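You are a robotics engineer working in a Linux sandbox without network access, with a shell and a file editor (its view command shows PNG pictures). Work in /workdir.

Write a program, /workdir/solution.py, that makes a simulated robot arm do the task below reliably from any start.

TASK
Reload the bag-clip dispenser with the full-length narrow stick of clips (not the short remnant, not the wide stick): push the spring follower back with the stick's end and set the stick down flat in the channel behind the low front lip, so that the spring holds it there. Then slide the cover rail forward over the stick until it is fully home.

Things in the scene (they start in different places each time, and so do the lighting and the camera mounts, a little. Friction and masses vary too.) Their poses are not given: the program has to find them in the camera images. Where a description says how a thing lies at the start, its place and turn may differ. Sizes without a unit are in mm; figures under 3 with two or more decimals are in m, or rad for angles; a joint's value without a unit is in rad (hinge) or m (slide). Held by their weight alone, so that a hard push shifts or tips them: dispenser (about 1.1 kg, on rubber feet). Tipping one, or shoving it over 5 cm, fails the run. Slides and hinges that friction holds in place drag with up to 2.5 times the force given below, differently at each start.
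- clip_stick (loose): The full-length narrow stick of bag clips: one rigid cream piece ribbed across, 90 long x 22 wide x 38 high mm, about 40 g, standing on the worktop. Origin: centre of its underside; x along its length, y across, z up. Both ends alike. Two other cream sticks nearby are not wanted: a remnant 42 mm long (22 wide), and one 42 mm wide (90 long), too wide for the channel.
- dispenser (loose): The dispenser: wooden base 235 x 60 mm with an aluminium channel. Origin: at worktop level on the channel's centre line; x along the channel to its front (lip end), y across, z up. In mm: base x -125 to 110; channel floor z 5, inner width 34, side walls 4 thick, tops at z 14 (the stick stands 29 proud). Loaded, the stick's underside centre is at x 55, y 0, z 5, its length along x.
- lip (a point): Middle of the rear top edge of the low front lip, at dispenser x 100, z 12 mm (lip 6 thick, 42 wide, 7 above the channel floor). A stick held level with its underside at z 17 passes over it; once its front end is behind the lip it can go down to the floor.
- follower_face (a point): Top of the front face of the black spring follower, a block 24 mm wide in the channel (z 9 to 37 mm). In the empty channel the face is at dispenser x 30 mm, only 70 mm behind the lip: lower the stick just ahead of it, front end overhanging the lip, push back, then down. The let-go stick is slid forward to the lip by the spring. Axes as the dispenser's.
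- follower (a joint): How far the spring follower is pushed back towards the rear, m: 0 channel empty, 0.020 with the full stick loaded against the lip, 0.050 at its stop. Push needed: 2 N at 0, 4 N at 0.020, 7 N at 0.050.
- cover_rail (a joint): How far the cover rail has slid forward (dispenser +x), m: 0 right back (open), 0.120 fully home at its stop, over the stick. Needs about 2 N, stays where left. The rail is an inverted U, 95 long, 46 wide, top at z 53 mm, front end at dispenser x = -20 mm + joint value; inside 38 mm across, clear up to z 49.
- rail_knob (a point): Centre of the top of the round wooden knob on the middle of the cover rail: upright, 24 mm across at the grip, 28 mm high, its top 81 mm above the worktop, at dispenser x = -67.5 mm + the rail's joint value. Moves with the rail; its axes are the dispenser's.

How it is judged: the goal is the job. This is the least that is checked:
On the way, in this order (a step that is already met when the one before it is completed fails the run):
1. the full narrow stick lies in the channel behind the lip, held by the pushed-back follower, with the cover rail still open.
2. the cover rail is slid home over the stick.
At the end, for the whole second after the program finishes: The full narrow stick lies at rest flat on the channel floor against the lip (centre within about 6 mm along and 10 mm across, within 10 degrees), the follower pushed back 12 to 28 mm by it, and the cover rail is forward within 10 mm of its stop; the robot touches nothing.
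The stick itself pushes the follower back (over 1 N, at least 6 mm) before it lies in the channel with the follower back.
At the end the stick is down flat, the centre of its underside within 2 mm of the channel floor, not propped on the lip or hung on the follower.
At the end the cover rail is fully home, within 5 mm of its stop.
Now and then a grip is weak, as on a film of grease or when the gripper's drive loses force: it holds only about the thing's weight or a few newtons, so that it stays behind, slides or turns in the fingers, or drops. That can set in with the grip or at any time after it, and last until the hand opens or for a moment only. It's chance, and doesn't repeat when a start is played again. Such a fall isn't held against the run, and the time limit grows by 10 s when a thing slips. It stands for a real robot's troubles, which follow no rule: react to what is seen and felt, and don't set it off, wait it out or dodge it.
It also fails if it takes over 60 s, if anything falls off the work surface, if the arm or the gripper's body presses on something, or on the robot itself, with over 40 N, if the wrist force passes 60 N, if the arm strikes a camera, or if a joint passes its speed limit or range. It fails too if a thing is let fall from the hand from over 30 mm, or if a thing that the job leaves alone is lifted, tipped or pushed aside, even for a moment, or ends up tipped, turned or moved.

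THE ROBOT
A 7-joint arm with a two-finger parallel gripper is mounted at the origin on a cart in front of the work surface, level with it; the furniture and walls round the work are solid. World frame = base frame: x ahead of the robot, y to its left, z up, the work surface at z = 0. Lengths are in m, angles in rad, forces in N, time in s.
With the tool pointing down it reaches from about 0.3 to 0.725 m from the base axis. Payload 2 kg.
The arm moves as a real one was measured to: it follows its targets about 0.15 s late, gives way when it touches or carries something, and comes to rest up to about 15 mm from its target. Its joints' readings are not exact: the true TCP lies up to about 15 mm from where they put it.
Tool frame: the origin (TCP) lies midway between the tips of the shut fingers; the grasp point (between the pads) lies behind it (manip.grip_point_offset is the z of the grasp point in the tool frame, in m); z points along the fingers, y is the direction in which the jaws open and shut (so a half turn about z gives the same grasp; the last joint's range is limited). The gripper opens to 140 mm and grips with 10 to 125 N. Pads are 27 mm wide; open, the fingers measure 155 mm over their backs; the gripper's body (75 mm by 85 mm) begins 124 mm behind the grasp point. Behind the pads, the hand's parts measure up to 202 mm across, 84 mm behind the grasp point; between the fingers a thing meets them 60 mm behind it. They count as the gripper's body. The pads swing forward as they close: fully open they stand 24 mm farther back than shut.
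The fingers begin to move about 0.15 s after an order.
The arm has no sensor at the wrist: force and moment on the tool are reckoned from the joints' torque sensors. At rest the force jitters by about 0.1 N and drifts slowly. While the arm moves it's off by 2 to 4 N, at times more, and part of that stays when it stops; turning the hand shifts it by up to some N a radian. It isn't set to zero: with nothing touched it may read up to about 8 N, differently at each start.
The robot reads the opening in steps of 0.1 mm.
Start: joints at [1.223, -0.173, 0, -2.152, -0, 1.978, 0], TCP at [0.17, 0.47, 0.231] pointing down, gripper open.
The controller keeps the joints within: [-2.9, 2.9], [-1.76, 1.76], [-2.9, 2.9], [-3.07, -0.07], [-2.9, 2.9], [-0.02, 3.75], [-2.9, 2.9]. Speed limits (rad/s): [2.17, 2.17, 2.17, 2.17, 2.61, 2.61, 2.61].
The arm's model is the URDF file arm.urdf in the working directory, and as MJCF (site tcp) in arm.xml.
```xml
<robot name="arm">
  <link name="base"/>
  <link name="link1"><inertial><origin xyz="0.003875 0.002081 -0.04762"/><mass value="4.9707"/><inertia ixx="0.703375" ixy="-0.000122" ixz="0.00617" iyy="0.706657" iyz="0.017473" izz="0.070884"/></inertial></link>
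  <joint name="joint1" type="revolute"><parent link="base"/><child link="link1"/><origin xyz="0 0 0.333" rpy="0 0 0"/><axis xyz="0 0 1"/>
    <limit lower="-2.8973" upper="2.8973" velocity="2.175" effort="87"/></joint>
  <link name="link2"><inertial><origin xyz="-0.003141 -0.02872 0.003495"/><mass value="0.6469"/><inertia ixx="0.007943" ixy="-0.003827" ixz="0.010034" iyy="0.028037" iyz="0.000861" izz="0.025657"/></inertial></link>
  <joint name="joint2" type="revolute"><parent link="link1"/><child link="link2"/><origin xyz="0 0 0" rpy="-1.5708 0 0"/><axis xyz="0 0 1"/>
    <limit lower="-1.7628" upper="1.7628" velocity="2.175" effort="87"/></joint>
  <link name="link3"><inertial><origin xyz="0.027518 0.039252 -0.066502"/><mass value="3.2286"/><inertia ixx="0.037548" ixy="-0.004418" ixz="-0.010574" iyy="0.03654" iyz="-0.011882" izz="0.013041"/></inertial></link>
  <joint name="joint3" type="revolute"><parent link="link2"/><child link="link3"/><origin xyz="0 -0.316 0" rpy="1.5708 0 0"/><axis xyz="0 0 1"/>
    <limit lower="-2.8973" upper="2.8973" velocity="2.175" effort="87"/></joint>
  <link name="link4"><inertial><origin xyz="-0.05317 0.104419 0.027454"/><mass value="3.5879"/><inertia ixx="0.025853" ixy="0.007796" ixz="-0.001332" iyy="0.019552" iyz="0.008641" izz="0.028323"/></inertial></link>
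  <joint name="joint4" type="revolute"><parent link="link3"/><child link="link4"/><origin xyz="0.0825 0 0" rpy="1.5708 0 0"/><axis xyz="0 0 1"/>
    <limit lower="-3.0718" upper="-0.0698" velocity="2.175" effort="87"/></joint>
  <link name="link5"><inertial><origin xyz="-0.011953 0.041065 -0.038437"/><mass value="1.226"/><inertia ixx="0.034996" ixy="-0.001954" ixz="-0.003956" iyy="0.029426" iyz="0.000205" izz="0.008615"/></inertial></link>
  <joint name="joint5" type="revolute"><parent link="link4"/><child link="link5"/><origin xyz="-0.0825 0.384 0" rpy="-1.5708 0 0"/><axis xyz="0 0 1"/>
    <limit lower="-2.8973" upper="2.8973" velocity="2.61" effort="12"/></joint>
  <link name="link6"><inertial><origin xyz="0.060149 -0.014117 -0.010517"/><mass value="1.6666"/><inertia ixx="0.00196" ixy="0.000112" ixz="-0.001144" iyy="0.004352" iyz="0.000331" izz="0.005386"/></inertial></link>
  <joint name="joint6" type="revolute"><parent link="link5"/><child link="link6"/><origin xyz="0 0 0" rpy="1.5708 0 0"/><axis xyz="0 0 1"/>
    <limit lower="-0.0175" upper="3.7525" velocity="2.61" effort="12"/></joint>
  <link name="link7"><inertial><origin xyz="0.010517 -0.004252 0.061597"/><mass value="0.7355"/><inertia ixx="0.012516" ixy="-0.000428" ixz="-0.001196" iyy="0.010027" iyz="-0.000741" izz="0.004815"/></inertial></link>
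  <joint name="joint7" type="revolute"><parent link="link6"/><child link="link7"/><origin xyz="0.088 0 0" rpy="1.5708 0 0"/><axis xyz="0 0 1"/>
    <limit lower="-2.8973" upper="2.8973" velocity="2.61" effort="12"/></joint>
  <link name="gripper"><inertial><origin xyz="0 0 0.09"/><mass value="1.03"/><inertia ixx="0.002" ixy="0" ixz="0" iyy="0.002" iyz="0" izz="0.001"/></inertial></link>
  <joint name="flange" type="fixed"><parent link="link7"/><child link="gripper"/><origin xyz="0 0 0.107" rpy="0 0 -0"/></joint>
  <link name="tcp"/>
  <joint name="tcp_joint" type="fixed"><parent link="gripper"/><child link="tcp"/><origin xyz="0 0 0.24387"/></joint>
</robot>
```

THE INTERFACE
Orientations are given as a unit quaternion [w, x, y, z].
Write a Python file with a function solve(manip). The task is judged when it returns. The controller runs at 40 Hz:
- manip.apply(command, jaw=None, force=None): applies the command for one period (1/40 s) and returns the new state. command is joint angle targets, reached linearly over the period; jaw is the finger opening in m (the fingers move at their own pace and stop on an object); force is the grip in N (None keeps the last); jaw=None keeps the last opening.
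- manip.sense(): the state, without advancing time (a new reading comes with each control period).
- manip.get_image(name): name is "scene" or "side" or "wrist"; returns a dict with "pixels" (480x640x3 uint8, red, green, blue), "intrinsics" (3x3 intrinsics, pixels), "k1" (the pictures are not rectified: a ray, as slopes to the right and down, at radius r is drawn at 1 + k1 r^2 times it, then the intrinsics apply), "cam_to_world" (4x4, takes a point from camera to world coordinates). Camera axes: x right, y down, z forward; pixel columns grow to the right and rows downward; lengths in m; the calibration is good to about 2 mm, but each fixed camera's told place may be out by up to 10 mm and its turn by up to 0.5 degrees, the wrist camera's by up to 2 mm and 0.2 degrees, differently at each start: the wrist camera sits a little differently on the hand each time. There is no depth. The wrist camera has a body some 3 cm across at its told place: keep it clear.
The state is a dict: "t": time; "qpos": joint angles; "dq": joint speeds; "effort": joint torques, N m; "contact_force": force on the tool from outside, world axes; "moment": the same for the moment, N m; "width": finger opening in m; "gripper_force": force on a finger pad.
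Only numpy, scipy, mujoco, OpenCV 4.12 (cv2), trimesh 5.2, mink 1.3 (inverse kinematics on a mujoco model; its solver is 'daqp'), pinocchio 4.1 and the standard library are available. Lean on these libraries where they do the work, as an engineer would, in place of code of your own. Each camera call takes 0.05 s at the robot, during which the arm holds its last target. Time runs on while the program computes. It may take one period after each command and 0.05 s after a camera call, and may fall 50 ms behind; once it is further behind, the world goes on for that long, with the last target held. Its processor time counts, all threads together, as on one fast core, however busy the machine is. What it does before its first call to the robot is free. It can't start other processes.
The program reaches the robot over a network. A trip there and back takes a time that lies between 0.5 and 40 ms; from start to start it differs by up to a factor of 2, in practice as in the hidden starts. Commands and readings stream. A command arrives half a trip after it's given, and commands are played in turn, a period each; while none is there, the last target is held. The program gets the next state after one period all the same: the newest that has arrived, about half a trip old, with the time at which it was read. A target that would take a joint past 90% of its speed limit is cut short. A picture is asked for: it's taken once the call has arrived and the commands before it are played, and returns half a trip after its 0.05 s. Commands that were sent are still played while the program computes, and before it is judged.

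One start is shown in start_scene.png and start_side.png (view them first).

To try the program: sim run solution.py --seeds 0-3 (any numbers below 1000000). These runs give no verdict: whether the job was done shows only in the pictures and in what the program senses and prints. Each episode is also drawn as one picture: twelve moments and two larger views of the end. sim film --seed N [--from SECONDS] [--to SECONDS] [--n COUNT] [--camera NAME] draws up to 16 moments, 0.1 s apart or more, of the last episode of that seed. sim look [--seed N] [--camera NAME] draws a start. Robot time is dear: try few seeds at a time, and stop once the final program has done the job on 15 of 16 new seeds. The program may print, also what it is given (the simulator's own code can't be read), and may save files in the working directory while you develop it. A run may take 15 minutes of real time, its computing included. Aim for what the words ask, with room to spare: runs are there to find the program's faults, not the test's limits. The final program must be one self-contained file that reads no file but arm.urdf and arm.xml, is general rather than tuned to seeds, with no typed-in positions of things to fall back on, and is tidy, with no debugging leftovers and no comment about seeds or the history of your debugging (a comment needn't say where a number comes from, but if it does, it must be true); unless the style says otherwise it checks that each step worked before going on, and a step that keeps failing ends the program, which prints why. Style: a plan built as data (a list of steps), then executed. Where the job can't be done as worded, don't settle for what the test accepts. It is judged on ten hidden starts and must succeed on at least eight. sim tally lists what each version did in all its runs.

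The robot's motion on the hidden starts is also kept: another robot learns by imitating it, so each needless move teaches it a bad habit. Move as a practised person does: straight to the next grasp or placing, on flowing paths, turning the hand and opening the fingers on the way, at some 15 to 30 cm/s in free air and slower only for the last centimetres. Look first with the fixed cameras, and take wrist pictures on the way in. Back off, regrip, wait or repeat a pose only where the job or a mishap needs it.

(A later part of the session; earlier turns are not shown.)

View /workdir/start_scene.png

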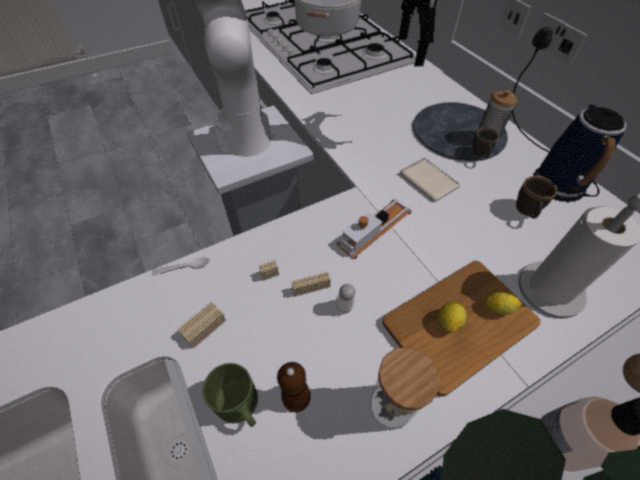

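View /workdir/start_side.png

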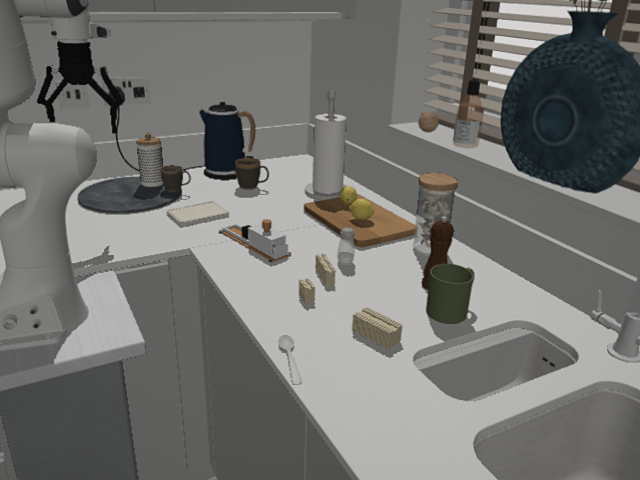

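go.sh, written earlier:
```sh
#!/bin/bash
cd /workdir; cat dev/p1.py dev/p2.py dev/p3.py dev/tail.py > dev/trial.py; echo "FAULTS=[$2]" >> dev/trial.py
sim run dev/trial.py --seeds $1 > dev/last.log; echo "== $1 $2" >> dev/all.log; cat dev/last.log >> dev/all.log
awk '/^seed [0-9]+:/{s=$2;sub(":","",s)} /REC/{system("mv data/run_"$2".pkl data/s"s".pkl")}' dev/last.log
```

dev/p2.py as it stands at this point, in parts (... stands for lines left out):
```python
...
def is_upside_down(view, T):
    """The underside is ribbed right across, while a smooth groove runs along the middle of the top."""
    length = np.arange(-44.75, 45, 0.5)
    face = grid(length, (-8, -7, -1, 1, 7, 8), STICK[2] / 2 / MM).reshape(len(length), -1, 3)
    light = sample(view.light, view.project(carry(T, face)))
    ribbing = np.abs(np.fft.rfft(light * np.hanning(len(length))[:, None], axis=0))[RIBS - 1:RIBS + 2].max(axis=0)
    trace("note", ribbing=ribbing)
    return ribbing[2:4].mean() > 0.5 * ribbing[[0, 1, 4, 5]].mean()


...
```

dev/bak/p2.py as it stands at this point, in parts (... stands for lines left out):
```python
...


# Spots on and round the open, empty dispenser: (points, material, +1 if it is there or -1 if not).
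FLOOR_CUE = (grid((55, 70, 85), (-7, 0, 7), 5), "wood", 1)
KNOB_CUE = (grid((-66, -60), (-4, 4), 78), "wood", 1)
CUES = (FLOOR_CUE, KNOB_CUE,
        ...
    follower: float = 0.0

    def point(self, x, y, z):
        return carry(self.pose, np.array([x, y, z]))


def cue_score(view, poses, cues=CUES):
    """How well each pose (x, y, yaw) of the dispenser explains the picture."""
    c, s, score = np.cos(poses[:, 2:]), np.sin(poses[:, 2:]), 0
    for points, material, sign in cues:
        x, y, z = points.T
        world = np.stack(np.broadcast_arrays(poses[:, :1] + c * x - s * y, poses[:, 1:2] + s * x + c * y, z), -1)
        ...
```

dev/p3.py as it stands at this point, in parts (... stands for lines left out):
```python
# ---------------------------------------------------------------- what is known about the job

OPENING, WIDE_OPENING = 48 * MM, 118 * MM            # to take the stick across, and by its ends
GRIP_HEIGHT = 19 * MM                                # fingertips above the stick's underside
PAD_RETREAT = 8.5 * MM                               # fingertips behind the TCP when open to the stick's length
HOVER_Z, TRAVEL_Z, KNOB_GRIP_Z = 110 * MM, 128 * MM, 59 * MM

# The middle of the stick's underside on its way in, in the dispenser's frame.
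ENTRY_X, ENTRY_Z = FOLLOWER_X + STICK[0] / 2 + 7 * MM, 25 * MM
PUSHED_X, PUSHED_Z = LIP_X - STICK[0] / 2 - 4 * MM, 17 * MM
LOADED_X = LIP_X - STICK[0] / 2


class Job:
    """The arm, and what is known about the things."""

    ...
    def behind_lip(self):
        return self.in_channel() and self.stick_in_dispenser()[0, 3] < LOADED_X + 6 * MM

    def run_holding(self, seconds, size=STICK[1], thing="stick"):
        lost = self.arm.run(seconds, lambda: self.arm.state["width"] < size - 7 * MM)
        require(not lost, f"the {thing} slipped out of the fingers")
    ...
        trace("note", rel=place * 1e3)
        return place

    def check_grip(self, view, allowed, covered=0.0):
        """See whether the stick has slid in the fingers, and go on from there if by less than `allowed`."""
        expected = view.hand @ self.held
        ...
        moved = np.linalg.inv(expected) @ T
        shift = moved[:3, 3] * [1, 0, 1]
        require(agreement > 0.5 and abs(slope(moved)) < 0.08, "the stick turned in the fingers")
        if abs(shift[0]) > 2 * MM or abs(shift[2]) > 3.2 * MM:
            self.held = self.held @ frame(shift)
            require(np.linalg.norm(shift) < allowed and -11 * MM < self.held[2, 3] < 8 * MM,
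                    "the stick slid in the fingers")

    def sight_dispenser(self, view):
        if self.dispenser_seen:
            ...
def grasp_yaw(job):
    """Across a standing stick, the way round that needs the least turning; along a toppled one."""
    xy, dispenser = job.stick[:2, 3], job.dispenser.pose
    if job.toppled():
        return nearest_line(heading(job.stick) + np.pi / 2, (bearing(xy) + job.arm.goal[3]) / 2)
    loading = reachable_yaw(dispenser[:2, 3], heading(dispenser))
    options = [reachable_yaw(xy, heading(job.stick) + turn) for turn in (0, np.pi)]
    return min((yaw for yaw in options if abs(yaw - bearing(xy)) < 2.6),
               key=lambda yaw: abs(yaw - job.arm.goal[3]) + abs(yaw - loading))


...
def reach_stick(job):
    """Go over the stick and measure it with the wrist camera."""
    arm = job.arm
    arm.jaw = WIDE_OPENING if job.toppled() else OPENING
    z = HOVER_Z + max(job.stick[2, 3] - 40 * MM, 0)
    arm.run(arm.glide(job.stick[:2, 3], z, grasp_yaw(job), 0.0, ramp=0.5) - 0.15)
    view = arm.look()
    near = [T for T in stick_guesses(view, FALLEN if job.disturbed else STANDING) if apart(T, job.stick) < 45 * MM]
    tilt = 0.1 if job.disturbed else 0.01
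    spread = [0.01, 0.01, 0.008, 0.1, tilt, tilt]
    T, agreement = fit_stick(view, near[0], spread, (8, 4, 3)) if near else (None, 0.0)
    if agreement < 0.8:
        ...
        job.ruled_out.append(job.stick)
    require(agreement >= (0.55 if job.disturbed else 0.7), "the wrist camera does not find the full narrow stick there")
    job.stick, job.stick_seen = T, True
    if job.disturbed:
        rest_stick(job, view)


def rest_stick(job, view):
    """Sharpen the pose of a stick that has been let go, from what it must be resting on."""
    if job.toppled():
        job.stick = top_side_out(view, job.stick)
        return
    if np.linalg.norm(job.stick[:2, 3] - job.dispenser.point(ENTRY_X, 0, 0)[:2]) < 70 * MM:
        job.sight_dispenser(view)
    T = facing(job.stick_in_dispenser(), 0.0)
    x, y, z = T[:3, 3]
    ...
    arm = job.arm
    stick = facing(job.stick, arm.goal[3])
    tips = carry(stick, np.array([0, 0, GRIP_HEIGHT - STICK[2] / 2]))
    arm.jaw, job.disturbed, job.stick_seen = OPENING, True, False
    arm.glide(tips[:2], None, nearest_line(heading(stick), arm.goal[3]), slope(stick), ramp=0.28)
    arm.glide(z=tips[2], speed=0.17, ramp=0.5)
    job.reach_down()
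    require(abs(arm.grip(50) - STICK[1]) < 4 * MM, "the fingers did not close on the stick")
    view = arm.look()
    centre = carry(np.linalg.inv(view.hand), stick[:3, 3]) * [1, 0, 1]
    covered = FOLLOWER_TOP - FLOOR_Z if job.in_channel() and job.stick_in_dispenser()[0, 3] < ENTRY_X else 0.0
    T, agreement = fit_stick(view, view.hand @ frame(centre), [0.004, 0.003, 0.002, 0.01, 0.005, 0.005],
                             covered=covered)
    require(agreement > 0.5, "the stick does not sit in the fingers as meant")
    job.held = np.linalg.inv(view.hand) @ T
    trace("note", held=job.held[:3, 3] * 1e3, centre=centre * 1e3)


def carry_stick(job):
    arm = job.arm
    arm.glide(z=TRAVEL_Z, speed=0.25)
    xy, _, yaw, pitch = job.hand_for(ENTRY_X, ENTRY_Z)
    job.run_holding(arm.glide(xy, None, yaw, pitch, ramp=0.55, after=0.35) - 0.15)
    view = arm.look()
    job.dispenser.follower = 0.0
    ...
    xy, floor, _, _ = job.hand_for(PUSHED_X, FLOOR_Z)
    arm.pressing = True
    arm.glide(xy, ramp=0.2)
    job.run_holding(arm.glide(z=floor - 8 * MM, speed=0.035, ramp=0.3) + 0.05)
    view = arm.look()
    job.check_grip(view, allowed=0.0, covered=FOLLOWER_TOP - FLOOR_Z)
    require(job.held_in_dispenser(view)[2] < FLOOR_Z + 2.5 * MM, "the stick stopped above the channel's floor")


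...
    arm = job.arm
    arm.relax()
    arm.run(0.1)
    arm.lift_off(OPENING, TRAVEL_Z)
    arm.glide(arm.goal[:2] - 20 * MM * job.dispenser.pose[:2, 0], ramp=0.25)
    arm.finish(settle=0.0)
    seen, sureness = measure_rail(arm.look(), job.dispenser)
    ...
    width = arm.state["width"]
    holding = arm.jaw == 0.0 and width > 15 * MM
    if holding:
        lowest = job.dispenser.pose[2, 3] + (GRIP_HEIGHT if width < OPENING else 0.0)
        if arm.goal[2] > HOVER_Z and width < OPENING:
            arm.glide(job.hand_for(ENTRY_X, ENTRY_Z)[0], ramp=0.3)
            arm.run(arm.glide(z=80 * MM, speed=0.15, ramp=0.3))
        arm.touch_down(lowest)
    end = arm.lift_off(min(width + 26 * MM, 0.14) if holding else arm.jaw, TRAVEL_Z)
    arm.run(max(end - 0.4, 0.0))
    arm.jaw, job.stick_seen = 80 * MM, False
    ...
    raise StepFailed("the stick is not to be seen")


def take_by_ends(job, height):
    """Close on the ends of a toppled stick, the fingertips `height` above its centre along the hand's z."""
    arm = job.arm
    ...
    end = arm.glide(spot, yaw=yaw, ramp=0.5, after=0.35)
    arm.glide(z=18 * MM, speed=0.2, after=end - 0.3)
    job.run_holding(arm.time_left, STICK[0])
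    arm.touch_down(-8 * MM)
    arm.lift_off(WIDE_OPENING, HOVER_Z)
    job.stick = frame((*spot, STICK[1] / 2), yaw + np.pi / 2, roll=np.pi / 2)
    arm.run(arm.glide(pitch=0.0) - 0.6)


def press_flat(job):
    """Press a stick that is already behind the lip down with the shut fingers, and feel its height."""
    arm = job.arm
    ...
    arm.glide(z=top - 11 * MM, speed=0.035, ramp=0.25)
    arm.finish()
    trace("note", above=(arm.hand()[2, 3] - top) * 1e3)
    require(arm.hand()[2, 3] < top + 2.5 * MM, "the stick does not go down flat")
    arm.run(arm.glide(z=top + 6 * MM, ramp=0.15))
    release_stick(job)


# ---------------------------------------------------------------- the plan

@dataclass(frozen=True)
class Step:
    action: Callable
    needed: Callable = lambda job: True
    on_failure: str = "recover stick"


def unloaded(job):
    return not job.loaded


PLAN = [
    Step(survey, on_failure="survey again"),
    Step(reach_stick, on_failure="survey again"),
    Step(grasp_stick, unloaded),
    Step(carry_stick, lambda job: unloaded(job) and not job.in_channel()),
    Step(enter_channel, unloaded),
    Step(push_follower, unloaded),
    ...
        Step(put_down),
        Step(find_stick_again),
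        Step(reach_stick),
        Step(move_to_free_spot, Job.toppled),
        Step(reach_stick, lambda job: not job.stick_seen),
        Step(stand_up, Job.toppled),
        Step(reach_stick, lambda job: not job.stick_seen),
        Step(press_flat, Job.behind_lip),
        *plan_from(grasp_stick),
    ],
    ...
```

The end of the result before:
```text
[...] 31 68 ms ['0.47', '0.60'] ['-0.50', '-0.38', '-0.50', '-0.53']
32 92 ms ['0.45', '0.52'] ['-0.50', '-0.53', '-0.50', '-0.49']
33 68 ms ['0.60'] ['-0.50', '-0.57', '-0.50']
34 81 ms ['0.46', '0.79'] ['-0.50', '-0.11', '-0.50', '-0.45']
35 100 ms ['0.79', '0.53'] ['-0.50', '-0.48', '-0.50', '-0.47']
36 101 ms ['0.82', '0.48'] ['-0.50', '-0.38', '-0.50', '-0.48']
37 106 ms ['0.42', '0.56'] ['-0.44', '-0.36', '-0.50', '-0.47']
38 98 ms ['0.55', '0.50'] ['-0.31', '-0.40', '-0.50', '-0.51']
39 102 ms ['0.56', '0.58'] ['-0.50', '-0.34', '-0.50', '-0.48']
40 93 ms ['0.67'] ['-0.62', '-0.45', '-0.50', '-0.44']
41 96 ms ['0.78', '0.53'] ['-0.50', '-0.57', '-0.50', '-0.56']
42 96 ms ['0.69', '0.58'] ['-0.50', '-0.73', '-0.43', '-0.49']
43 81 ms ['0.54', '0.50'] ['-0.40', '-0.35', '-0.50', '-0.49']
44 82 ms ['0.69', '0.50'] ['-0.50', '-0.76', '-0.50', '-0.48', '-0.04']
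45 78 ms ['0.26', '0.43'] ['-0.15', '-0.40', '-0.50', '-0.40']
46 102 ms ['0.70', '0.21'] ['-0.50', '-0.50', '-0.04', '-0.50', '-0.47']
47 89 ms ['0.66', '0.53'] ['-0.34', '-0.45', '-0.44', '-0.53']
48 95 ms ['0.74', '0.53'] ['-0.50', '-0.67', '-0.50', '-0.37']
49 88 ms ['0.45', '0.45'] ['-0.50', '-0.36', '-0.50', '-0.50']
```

```bash
cd /workdir/dev && cat > sub.py <<'E'
def sub(f,*pairs):
    s=open(f).read()
    for a,b in pairs:
        assert s.count(a)==1,(f,a,s.count(a))
        s=s.replace(a,b)
    open(f,'w').write(s)
def between(f,a,b,new):
    s=open(f).read();i=s.index(a);j=s.index(b,i);open(f,'w').write(s[:i]+new+s[j:])
E
python - <<'E'
from sub import *
sub('p2.py',
("(-8, -7, -1, 1, 7, 8)","(-7, 0, 7)"),
("ribbing[2:4].mean() > 0.5 * ribbing[[0, 1, 4, 5]].mean()","ribbing[1] > 0.5 * ribbing[[0, 2]].mean()"),
("""        return carry(self.pose, np.array([x, y, z]))
""","""        return carry(self.pose, np.array([x, y, z]))

    def height_under(self, points):
        x, y, _ = carry(np.linalg.inv(self.pose), points).T[:, :, None]
        rear, front, half_width, top = DISPENSER_BLOCKS.T
        return (top * ((x > rear) & (x < front) & (np.abs(y) < half_width))).max(axis=1)
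"""))
sub('p3.py',
("HOVER_Z, TRAVEL_Z, KNOB_GRIP_Z = 110 * MM, 128 * MM, 59 * MM","HOVER_Z, TRAVEL_Z, KNOB_GRIP_Z = 110 * MM, 138 * MM, 59 * MM"),
("7 * MM, 25 * MM","7 * MM, 26 * MM"),("4 * MM, 17 * MM","4 * MM, 18.5 * MM"),
("OPENING, WIDE_OPENING = 48 * MM, 118 * MM            # to take the stick across, and by its ends\n",
 "SLACK = 28 * MM                                      # by how much the fingers open beyond a thing's width\nOPENING, WIDE_OPENING = STICK[1] + SLACK, STICK[0] + SLACK\n"),
("""        if abs(shift[0]) > 2 * MM or abs(shift[2]) > 3.2 * MM:
            self.held = self.held @ frame(shift)
            require(np.linalg.norm(shift) < allowed and -11 * MM < self.held[2, 3] < 8 * MM,
                    "the stick slid in the fingers")
""","""        if abs(shift[0]) > 2.5 * MM or abs(shift[2]) > 3.8 * MM:
            self.held = self.held @ frame(shift)
            require(np.linalg.norm(shift) < allowed and self.well_held(), "the stick slid in the fingers")
"""),
("    def check_grip(",'''    def well_held(self):
        """Deep enough to hold, and not so deep that the fingertips would land on the channel's walls."""
        return -11 * MM < self.held[2, 3] < 9 * MM

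    def check_grip('''),
("    def run_holding(",'''    def blockage(self, grip):
        """How far the dispenser or another stick would stand above the fingertips, for this grip."""
        hand = grip.hand(self.stick)
        gap = (grip.span + grip.slack) / 2 / MM
        fingers = carry(hand, grid(range(-16, 17, 4), np.outer([-1, 1], gap + np.arange(-2, 12, 3)).ravel(), 0))
        heights = [self.dispenser.height_under(fingers).max()]
        for other in self.other_sticks:
            if (np.abs(carry(np.linalg.inv(other), fingers)[:, :2]) < [55 * MM, 31 * MM]).all(axis=1).any():
                heights.append(STICK[2])
        return max(max(heights) - hand[2, 3], 0.0)

    def awkward(self):
        return self.toppled() or not self.in_channel() and self.blockage(Grip(STICK[1])) > 0

    def run_holding('''),
("class Job:",'''@dataclass(frozen=True)
class Grip:
    """A hold on a stick from straight above: across it at `offset` from its middle, or by its ends."""
    span: float
    offset: float = 0.0
    slack: float = SLACK

    @property
    def turn(self):
        return np.pi / 2 if self.span == STICK[0] else 0.0

    def hand(self, stick):
        return frame(carry(stick, np.array([self.offset, 0, 0])), heading(stick) + self.turn)


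class Job:'''),
("""    arm.jaw = WIDE_OPENING if job.toppled() else OPENING
    z = HOVER_Z + max(job.stick[2, 3] - 40 * MM, 0)
    arm.run(arm.glide(job.stick[:2, 3], z, grasp_yaw(job), 0.0, ramp=0.5) - 0.15)
""","""    if job.disturbed:
        arm.jaw = WIDE_OPENING if job.toppled() else 80 * MM
        arm.run(arm.glide(job.stick[:2, 3], HOVER_Z + max(job.stick[2, 3] - 40 * MM, 0), grasp_yaw(job), 0.0))
    else:
        arm.jaw = 70 * MM
        arm.run(arm.swoop(job.stick[:2, 3], TRAVEL_Z, grasp_yaw(job), 0.0))
"""),
("[0.01, 0.01, 0.008, 0.1, tilt, tilt]","[0.01, 0.01, 0.006, 0.1, tilt, tilt]"),
("""    if job.toppled():
        job.stick = top_side_out(view, job.stick)
        return
    if np.linalg.norm(job.stick[:2, 3] - job.dispenser.point(ENTRY_X, 0, 0)[:2]) < 70 * MM:
        job.sight_dispenser(view)
""","""    if apart(job.stick, job.dispenser.pose) < 0.19:
        with suppress(StepFailed):
            job.sight_dispenser(view)
    if abs(job.stick[2, 2]) < 0.7:
        job.stick = top_side_out(view, job.stick)
    elif is_upside_down(view, job.stick):
        job.stick = job.stick @ frame(roll=np.pi)
    if job.toppled():
        return
"""),
("""    arm.jaw, job.disturbed, job.stick_seen = OPENING, True, False
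    arm.glide(tips[:2], None, nearest_line(heading(stick), arm.goal[3]), slope(stick), ramp=0.28)
    arm.glide(z=tips[2], speed=0.17, ramp=0.5)
""","""    arm.glide(tips[:2], None, nearest_line(heading(stick), arm.goal[3]), slope(stick), ramp=0.28)
    arm.glide(z=tips[2], speed=0.1 if job.disturbed else 0.17, ramp=0.5)
    arm.jaw, job.disturbed, job.stick_seen = OPENING, True, False
"""),
("""    require(agreement > 0.5, "the stick does not sit in the fingers as meant")
    job.held = np.linalg.inv(view.hand) @ T
""","""    job.held = np.linalg.inv(view.hand) @ T
    require(agreement > 0.5 and job.well_held(), "the stick does not sit in the fingers as meant")
"""),
("job.run_holding(arm.glide(xy, None, yaw, pitch, ramp=0.55, after=0.35) - 0.15)","job.run_holding(arm.swoop(xy, TRAVEL_Z, yaw, pitch, after=0.35))"),
("floor - 8 * MM","floor - 6.5 * MM"),("[2] < FLOOR_Z + 2.5 * MM","[2] < FLOOR_Z + 4 * MM"),
("top + 2.5 * MM","top + 7 * MM"),("z=top + 6 * MM, ramp","z=top + 8 * MM, ramp"),
("lowest = job.dispenser.pose[2, 3] + (GRIP_HEIGHT if width < OPENING else 0.0)\n        if arm.goal[2] > HOVER_Z and width < OPENING:",
 "if arm.goal[2] > 85 * MM and abs(width - STICK[1]) < 4 * MM and not job.toppled():"),
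("arm.touch_down(lowest)","arm.touch_down(-8 * MM)"),("min(width + 26 * MM, 0.14)","min(width + SLACK, 0.14)"),
("    arm.lift_off(OPENING, TRAVEL_Z)\n","    arm.lift_off(OPENING, 128 * MM)\n"),
("        Step(move_to_free_spot, Job.toppled),\n        Step(reach_stick, lambda job: not job.stick_seen),\n        Step(stand_up, Job.toppled),\n        Step(reach_stick, lambda job: not job.stick_seen),\n",
 "        Step(move_to_free_spot, Job.awkward),\n        Step(reach_stick, unseen),\n        *2 * [Step(stand_up, Job.toppled), Step(reach_stick, unseen)],\n        Step(confirm_upright),\n"),
("PLAN = [","def unseen(job):\n    return not job.stick_seen\n\n\nPLAN = ["),
("def press_flat",'def confirm_upright(job):\n    require(not job.toppled(), "the stick is not upright")\n\n\ndef press_flat'),
)
between('p3.py','def take_by_ends','def confirm_upright','''def take(job, grip, height):
    """Close on the stick, the fingertips `height` above its centre along the hand's z."""
    arm, hand = job.arm, grip.hand(job.stick)
    yaw, pitch = nearest_line(heading(hand), arm.goal[3]), arm.goal[4]
    if abs(yaw - bearing(hand[:2, 3])) > 2.6:
        yaw = nearest_line(yaw, bearing(hand[:2, 3]))
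    tcp = hand[:3, 3] + (height - (PAD_RETREAT if grip.turn else 0.0)) * frame(yaw=yaw, pitch=pitch)[:3, 2]
    arm.jaw, job.stick_seen = grip.span + grip.slack, False
    end = arm.glide(tcp[:2], yaw=yaw, ramp=0.4)
    arm.glide(z=tcp[2], speed=0.1, ramp=0.4, after=0.0 if pitch else end - 0.6)
    job.reach_down()
    require(abs(arm.grip(30) - grip.span) < 6 * MM, "the fingers did not close on the stick")


def move_to_free_spot(job):
    """Lay the stick in the open, pointing at the robot, so that the hand can lean to both its sides."""
    arm = job.arm
    spot = free_spot(job.overview, job.dispenser.point(KNOB_X, 0, 0))
    width, height = STICK[1:] if abs(job.stick[2, 2]) > 0.7 else STICK[:0:-1]
    grips = [Grip(span, offset, slack) for slack in (SLACK, SLACK / 2)
             for span, offset in ((STICK[0], 0.0), (width, 0.0), (width, -30 * MM), (width, 30 * MM))]
    grip = min(grips, key=job.blockage)
    trace("note", grip=[grip.span * 1e3, grip.offset * 1e3, grip.slack * 1e3], block=[job.blockage(g) * 1e3 for g in grips])
    take(job, grip, min(job.blockage(grip) - 2 * MM, height / 2 - 6 * MM))
    held = np.linalg.inv(arm.hand()) @ job.stick
    yaw = nearest_line(bearing(spot) + grip.turn, np.clip(arm.goal[3], bearing(spot) - 1, bearing(spot) + 1))
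    job.stick = frame((*spot, 0), yaw) @ held
    job.stick[2, 3] = height / 2
    arm.glide(z=HOVER_Z, speed=0.25)
    end = arm.glide(spot, yaw=yaw, ramp=0.5, after=0.35)
    arm.glide(z=height / 2 + 14 * MM, speed=0.2, after=end - 0.3)
    job.run_holding(arm.time_left, grip.span)
    arm.touch_down(-8 * MM)
    arm.lift_off(grip.span + SLACK, HOVER_Z)


def stand_up(job):
    """Give the stick a quarter turn: take it leaning 45 degrees toward its top, and lean as far the other way."""
    arm = job.arm
    yaw = nearest_line(heading(job.stick) + np.pi / 2, arm.goal[3])
    lean = np.copysign(np.pi / 4, job.stick[:2, 2] @ [np.cos(yaw), np.sin(yaw)])
    ready = job.stick[:3, 3] + 45 * MM * frame(yaw=yaw, pitch=lean)[:3, 2]
    arm.jaw = WIDE_OPENING
    arm.glide(ready[:2], ready[2], yaw, lean, speed=0.15)
    arm.finish(settle=0.1)
    spread = [0.008, 0.008, 0.008, 0.03, 0.03, 0.03]
    job.stick, agreement = fit_stick(arm.look(), job.stick, spread, (30, 15, 8, 4, 3))
    require(agreement > 0.5, "the wrist camera does not find the stick from the side")
    take(job, Grip(STICK[0]), 4 * MM)
    start, held = arm.goal, np.linalg.inv(arm.hand()) @ job.stick
    arm.glide(z=start[2] + 25 * MM, speed=0.15, ramp=0.3)
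    job.run_holding(arm.glide(pitch=-lean, after=0.3), STICK[0])
    arm.touch_down(start[2] - 16 * MM)
    job.stick = arm.hand() @ held
    arm.lift_off(WIDE_OPENING, HOVER_Z)
    arm.run(arm.glide(pitch=0.0) - 0.6)


''')
E
./go.sh 8,11,12; cat last.log; python show.py p 8 11 12
```

View /workdir/pics/a.png

```text
seed 8: ran (17.37 s, 0.05 s of it while the program computed)
  peaks (forces smoothed over 0.04 s; joint_speed as a share of its limit): {'wrist_N': 12.96, 'joint_speed': 0.34}
  printed:
    0.07 survey
    0.30 reach_stick
          stick#3 1.00 [  0.6   0.2   0.4 -14.8  -0.9   0.1]
    2.94 grasp_stick
          stick#4 0.97 [ 0.2 -0.8  2.  -2.2  0.3 -0.1]
          {'held': '[-1.1 -0.8  2.7]', 'centre': '[-1.4  0.   0.7]'}
    4.41 carry_stick
          disp#5 0.99 [ -4.2   1.3   4.2  17.9   0.9 -10.8   2.2] [456.2 234.9   4.2] rail 6.2
          stick#5 0.95 [ 0.1  0.   0.5  0.1  5.8 -0.3]
    7.13 enter_channel
          disp#6 0.96 [ 2.8  0.4 -0.1  6.3  0.5  0.5  0. ] [455.2 237.6   4.1] rail 6.2
          {'rel': '[80.6  0.  25.4]'}
          stick#6 0.97 [ 0.3  0.1  0.3 -0.  15.  -0.1]
    8.23 push_follower
          disp#7 0.86 [-0.   0.2  0.9 -1.2  0.1 -4.  -0. ] [455.1 237.5   5. ] rail 6.2
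          stick#7 0.97 [-0.8 -0.1  2.3 -0.  17.9  0.1]
          {'rel': '[50.9  0.3 16.9]'}
    9.80 set_down
          stick#8 0.94 [-0.9 -0.1  2.3  0.7  4.9 -0.3]
          {'rel': '[50.1  1.9  3.3]'}
    10.79 release_stick
          disp#9 0.87 [-1.1  0.  -1.1 -0.   1.4 -1.8  0. ] [455.3 236.5   3.9] rail 6.2
          stick#9 1.00 [-0.1  2.   1.1 13.1  2.3  0.3]
    11.53 grip_knob
    12.88 slide_rail
          {'shift': '-0.5', 'sc': '8.9'}
    14.96 leave_knob
          disp#11 0.89 [ 1.2 -0.2  0.5 -6.   1.3  3.9 -3.1] [455.9 234.7   4.4] rail 121.4
          {'shift': '-3.', 'rail': '124.5', 'scores': '[10. 10.]'}
    16.06 confirm_home
    The stick is loaded and the rail is home.
    REC 5767442588
seed 11: ran (17.57 s, 0.05 s of it while the program computed)
  peaks (forces smoothed over 0.04 s; joint_speed as a share of its limit): {'wrist_N': 11.95, 'joint_speed': 0.39}
  printed:
    0.07 survey
    0.27 reach_stick
          stick#3 1.00 [ 0.5  0.4 -0.  22.4 -0.4 -0.3]
    3.45 grasp_stick
          stick#4 0.95 [-0.1  0.5  2.  -2.1  0.3  0.5]
          {'held': '[-1.   0.5  2. ]', 'centre': '[-0.9  0.   0. ]'}
    4.91 carry_stick
          disp#5 1.00 [  1.5   2.4   2.6   6.7   0.3 -10.7   2.7] [458.6  52.8   2.6] rail 6.7
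          stick#5 0.97 [  0.3   0.1  -2.3  -0.1 -21.    0.6]
    7.44 enter_channel
          disp#6 0.97 [ 2.3  1.  -0.1  4.7 -0.   0.3 -0. ] [458.5  55.4   2.6] rail 6.7
          {'rel': '[80.6 -1.1 25.7]'}
          stick#6 0.97 [ 0.6  0.3 -2.4 -0.5 -3.5 -0.1]
    8.52 push_follower
          disp#7 0.86 [-0.3  0.3  0.7 -0.6  0.1 -4.1 -0. ] [458.2  55.2   3.2] rail 6.7
          stick#7 0.95 [-0.4  0.  -0.3 -0.2 24.2  0.1]
          {'rel': '[51.5 -0.3 17.1]'}
    10.09 set_down
          stick#8 0.92 [-1.2 -0.   0.7  0.7 -3.6 -0. ]
          {'rel': '[49.8  1.5  6.9]'}
    11.07 release_stick
          disp#9 0.87 [-0.8 -0.2 -0.1 -0.6  0.3 -0.9  0. ] [458.   54.4   3.1] rail 6.7
          stick#9 0.98 [-0.2  0.8  1.6  2.9  6.4 -6.5]
    11.80 grip_knob
    13.12 slide_rail
          {'shift': '1.', 'sc': '10.'}
    15.18 leave_knob
          disp#11 0.88 [ 0.4 -0.5 -0.6 -2.9  0.7  3.  -1.7] [457.5  51.9   2.5] rail 121.3
          {'shift': '-3.', 'rail': '123.', 'scores': '[10. 10.]'}
    16.27 confirm_home
    The stick is loaded and the rail is home.
    REC 5770463136
seed 12: ran (17.72 s, 0.05 s of it while the program computed)
  peaks (forces smoothed over 0.04 s; joint_speed as a share of its limit): {'wrist_N': 13.66, 'joint_speed': 0.43}
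  printed:
    0.07 survey
    0.28 reach_stick
          stick#3 1.00 [ 0.9  0.1  2.9 -9.2 -1.   0.4]
    3.33 grasp_stick
          stick#4 1.00 [ 1.6 -0.7  1.   1.9  0.3 -0.6]
          {'held': '[ 0.3 -0.7  0.9]', 'centre': '[-1.3  0.  -0.1]'}
    4.79 carry_stick
          disp#5 0.99 [ -0.5   2.4   5.2  16.7   0.8 -14.9  -1.3] [562.1 205.3   5.2] rail 2.7
          stick#5 1.00 [ 0.2  0.1 -0.3  0.1 -2.  -0.8]
    7.54 enter_channel
          disp#6 0.98 [2.3 1.5 0.4 7.1 0.1 0.6 0. ] [561.3 207.9   5.6] rail 2.7
          {'rel': '[79.9 -2.  25.9]'}
          stick#6 0.92 [ 0.2  0.1 -0.2 -0.2  4.  -0.3]
    8.62 push_follower
          disp#7 0.86 [-0.2  0.2  1.2 -1.1  0.3 -7.6 -0. ] [561.1 207.8   6.8] rail 2.7
          stick#7 0.91 [-0.4 -0.1  1.3  0.5 15.3 -0.2]
          {'rel': '[51.8 -0.7 16.3]'}
    10.18 set_down
          stick#8 1.00 [-0.8 -0.1  1.7 -0.1 14.7 -0.2]
          {'rel': '[48.8  2.7  4. ]'}
    11.16 release_stick
          disp#9 0.92 [-0.7 -0.4 -0.8  0.2  1.6 -3.1  0. ] [561.3 207.    6. ] rail 2.7
          stick#9 1.00 [-0.1  1.7  0.3 11.6  3.5 -0.9]
    11.89 grip_knob
    13.22 slide_rail
          {'shift': '0.', 'sc': '10.'}
    15.32 leave_knob
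          disp#11 0.87 [ 1.4 -1.2 -0.2 -3.5 -0.   2.4 -3.4] [561.7 204.1   5.9] rail 121.6
          {'shift': '-4.', 'rail': '125.', 'scores': '[10. 10.]'}
    16.41 confirm_home
    The stick is loaded and the rail is home.
    REC 5764136212
seed 8 drawn, picture: /workdir/pics/film_80_8.png
seed 11 drawn, picture: /workdir/pics/film_80_11.png
seed 12 drawn, picture: /workdir/pics/film_80_12.png
3 run
```

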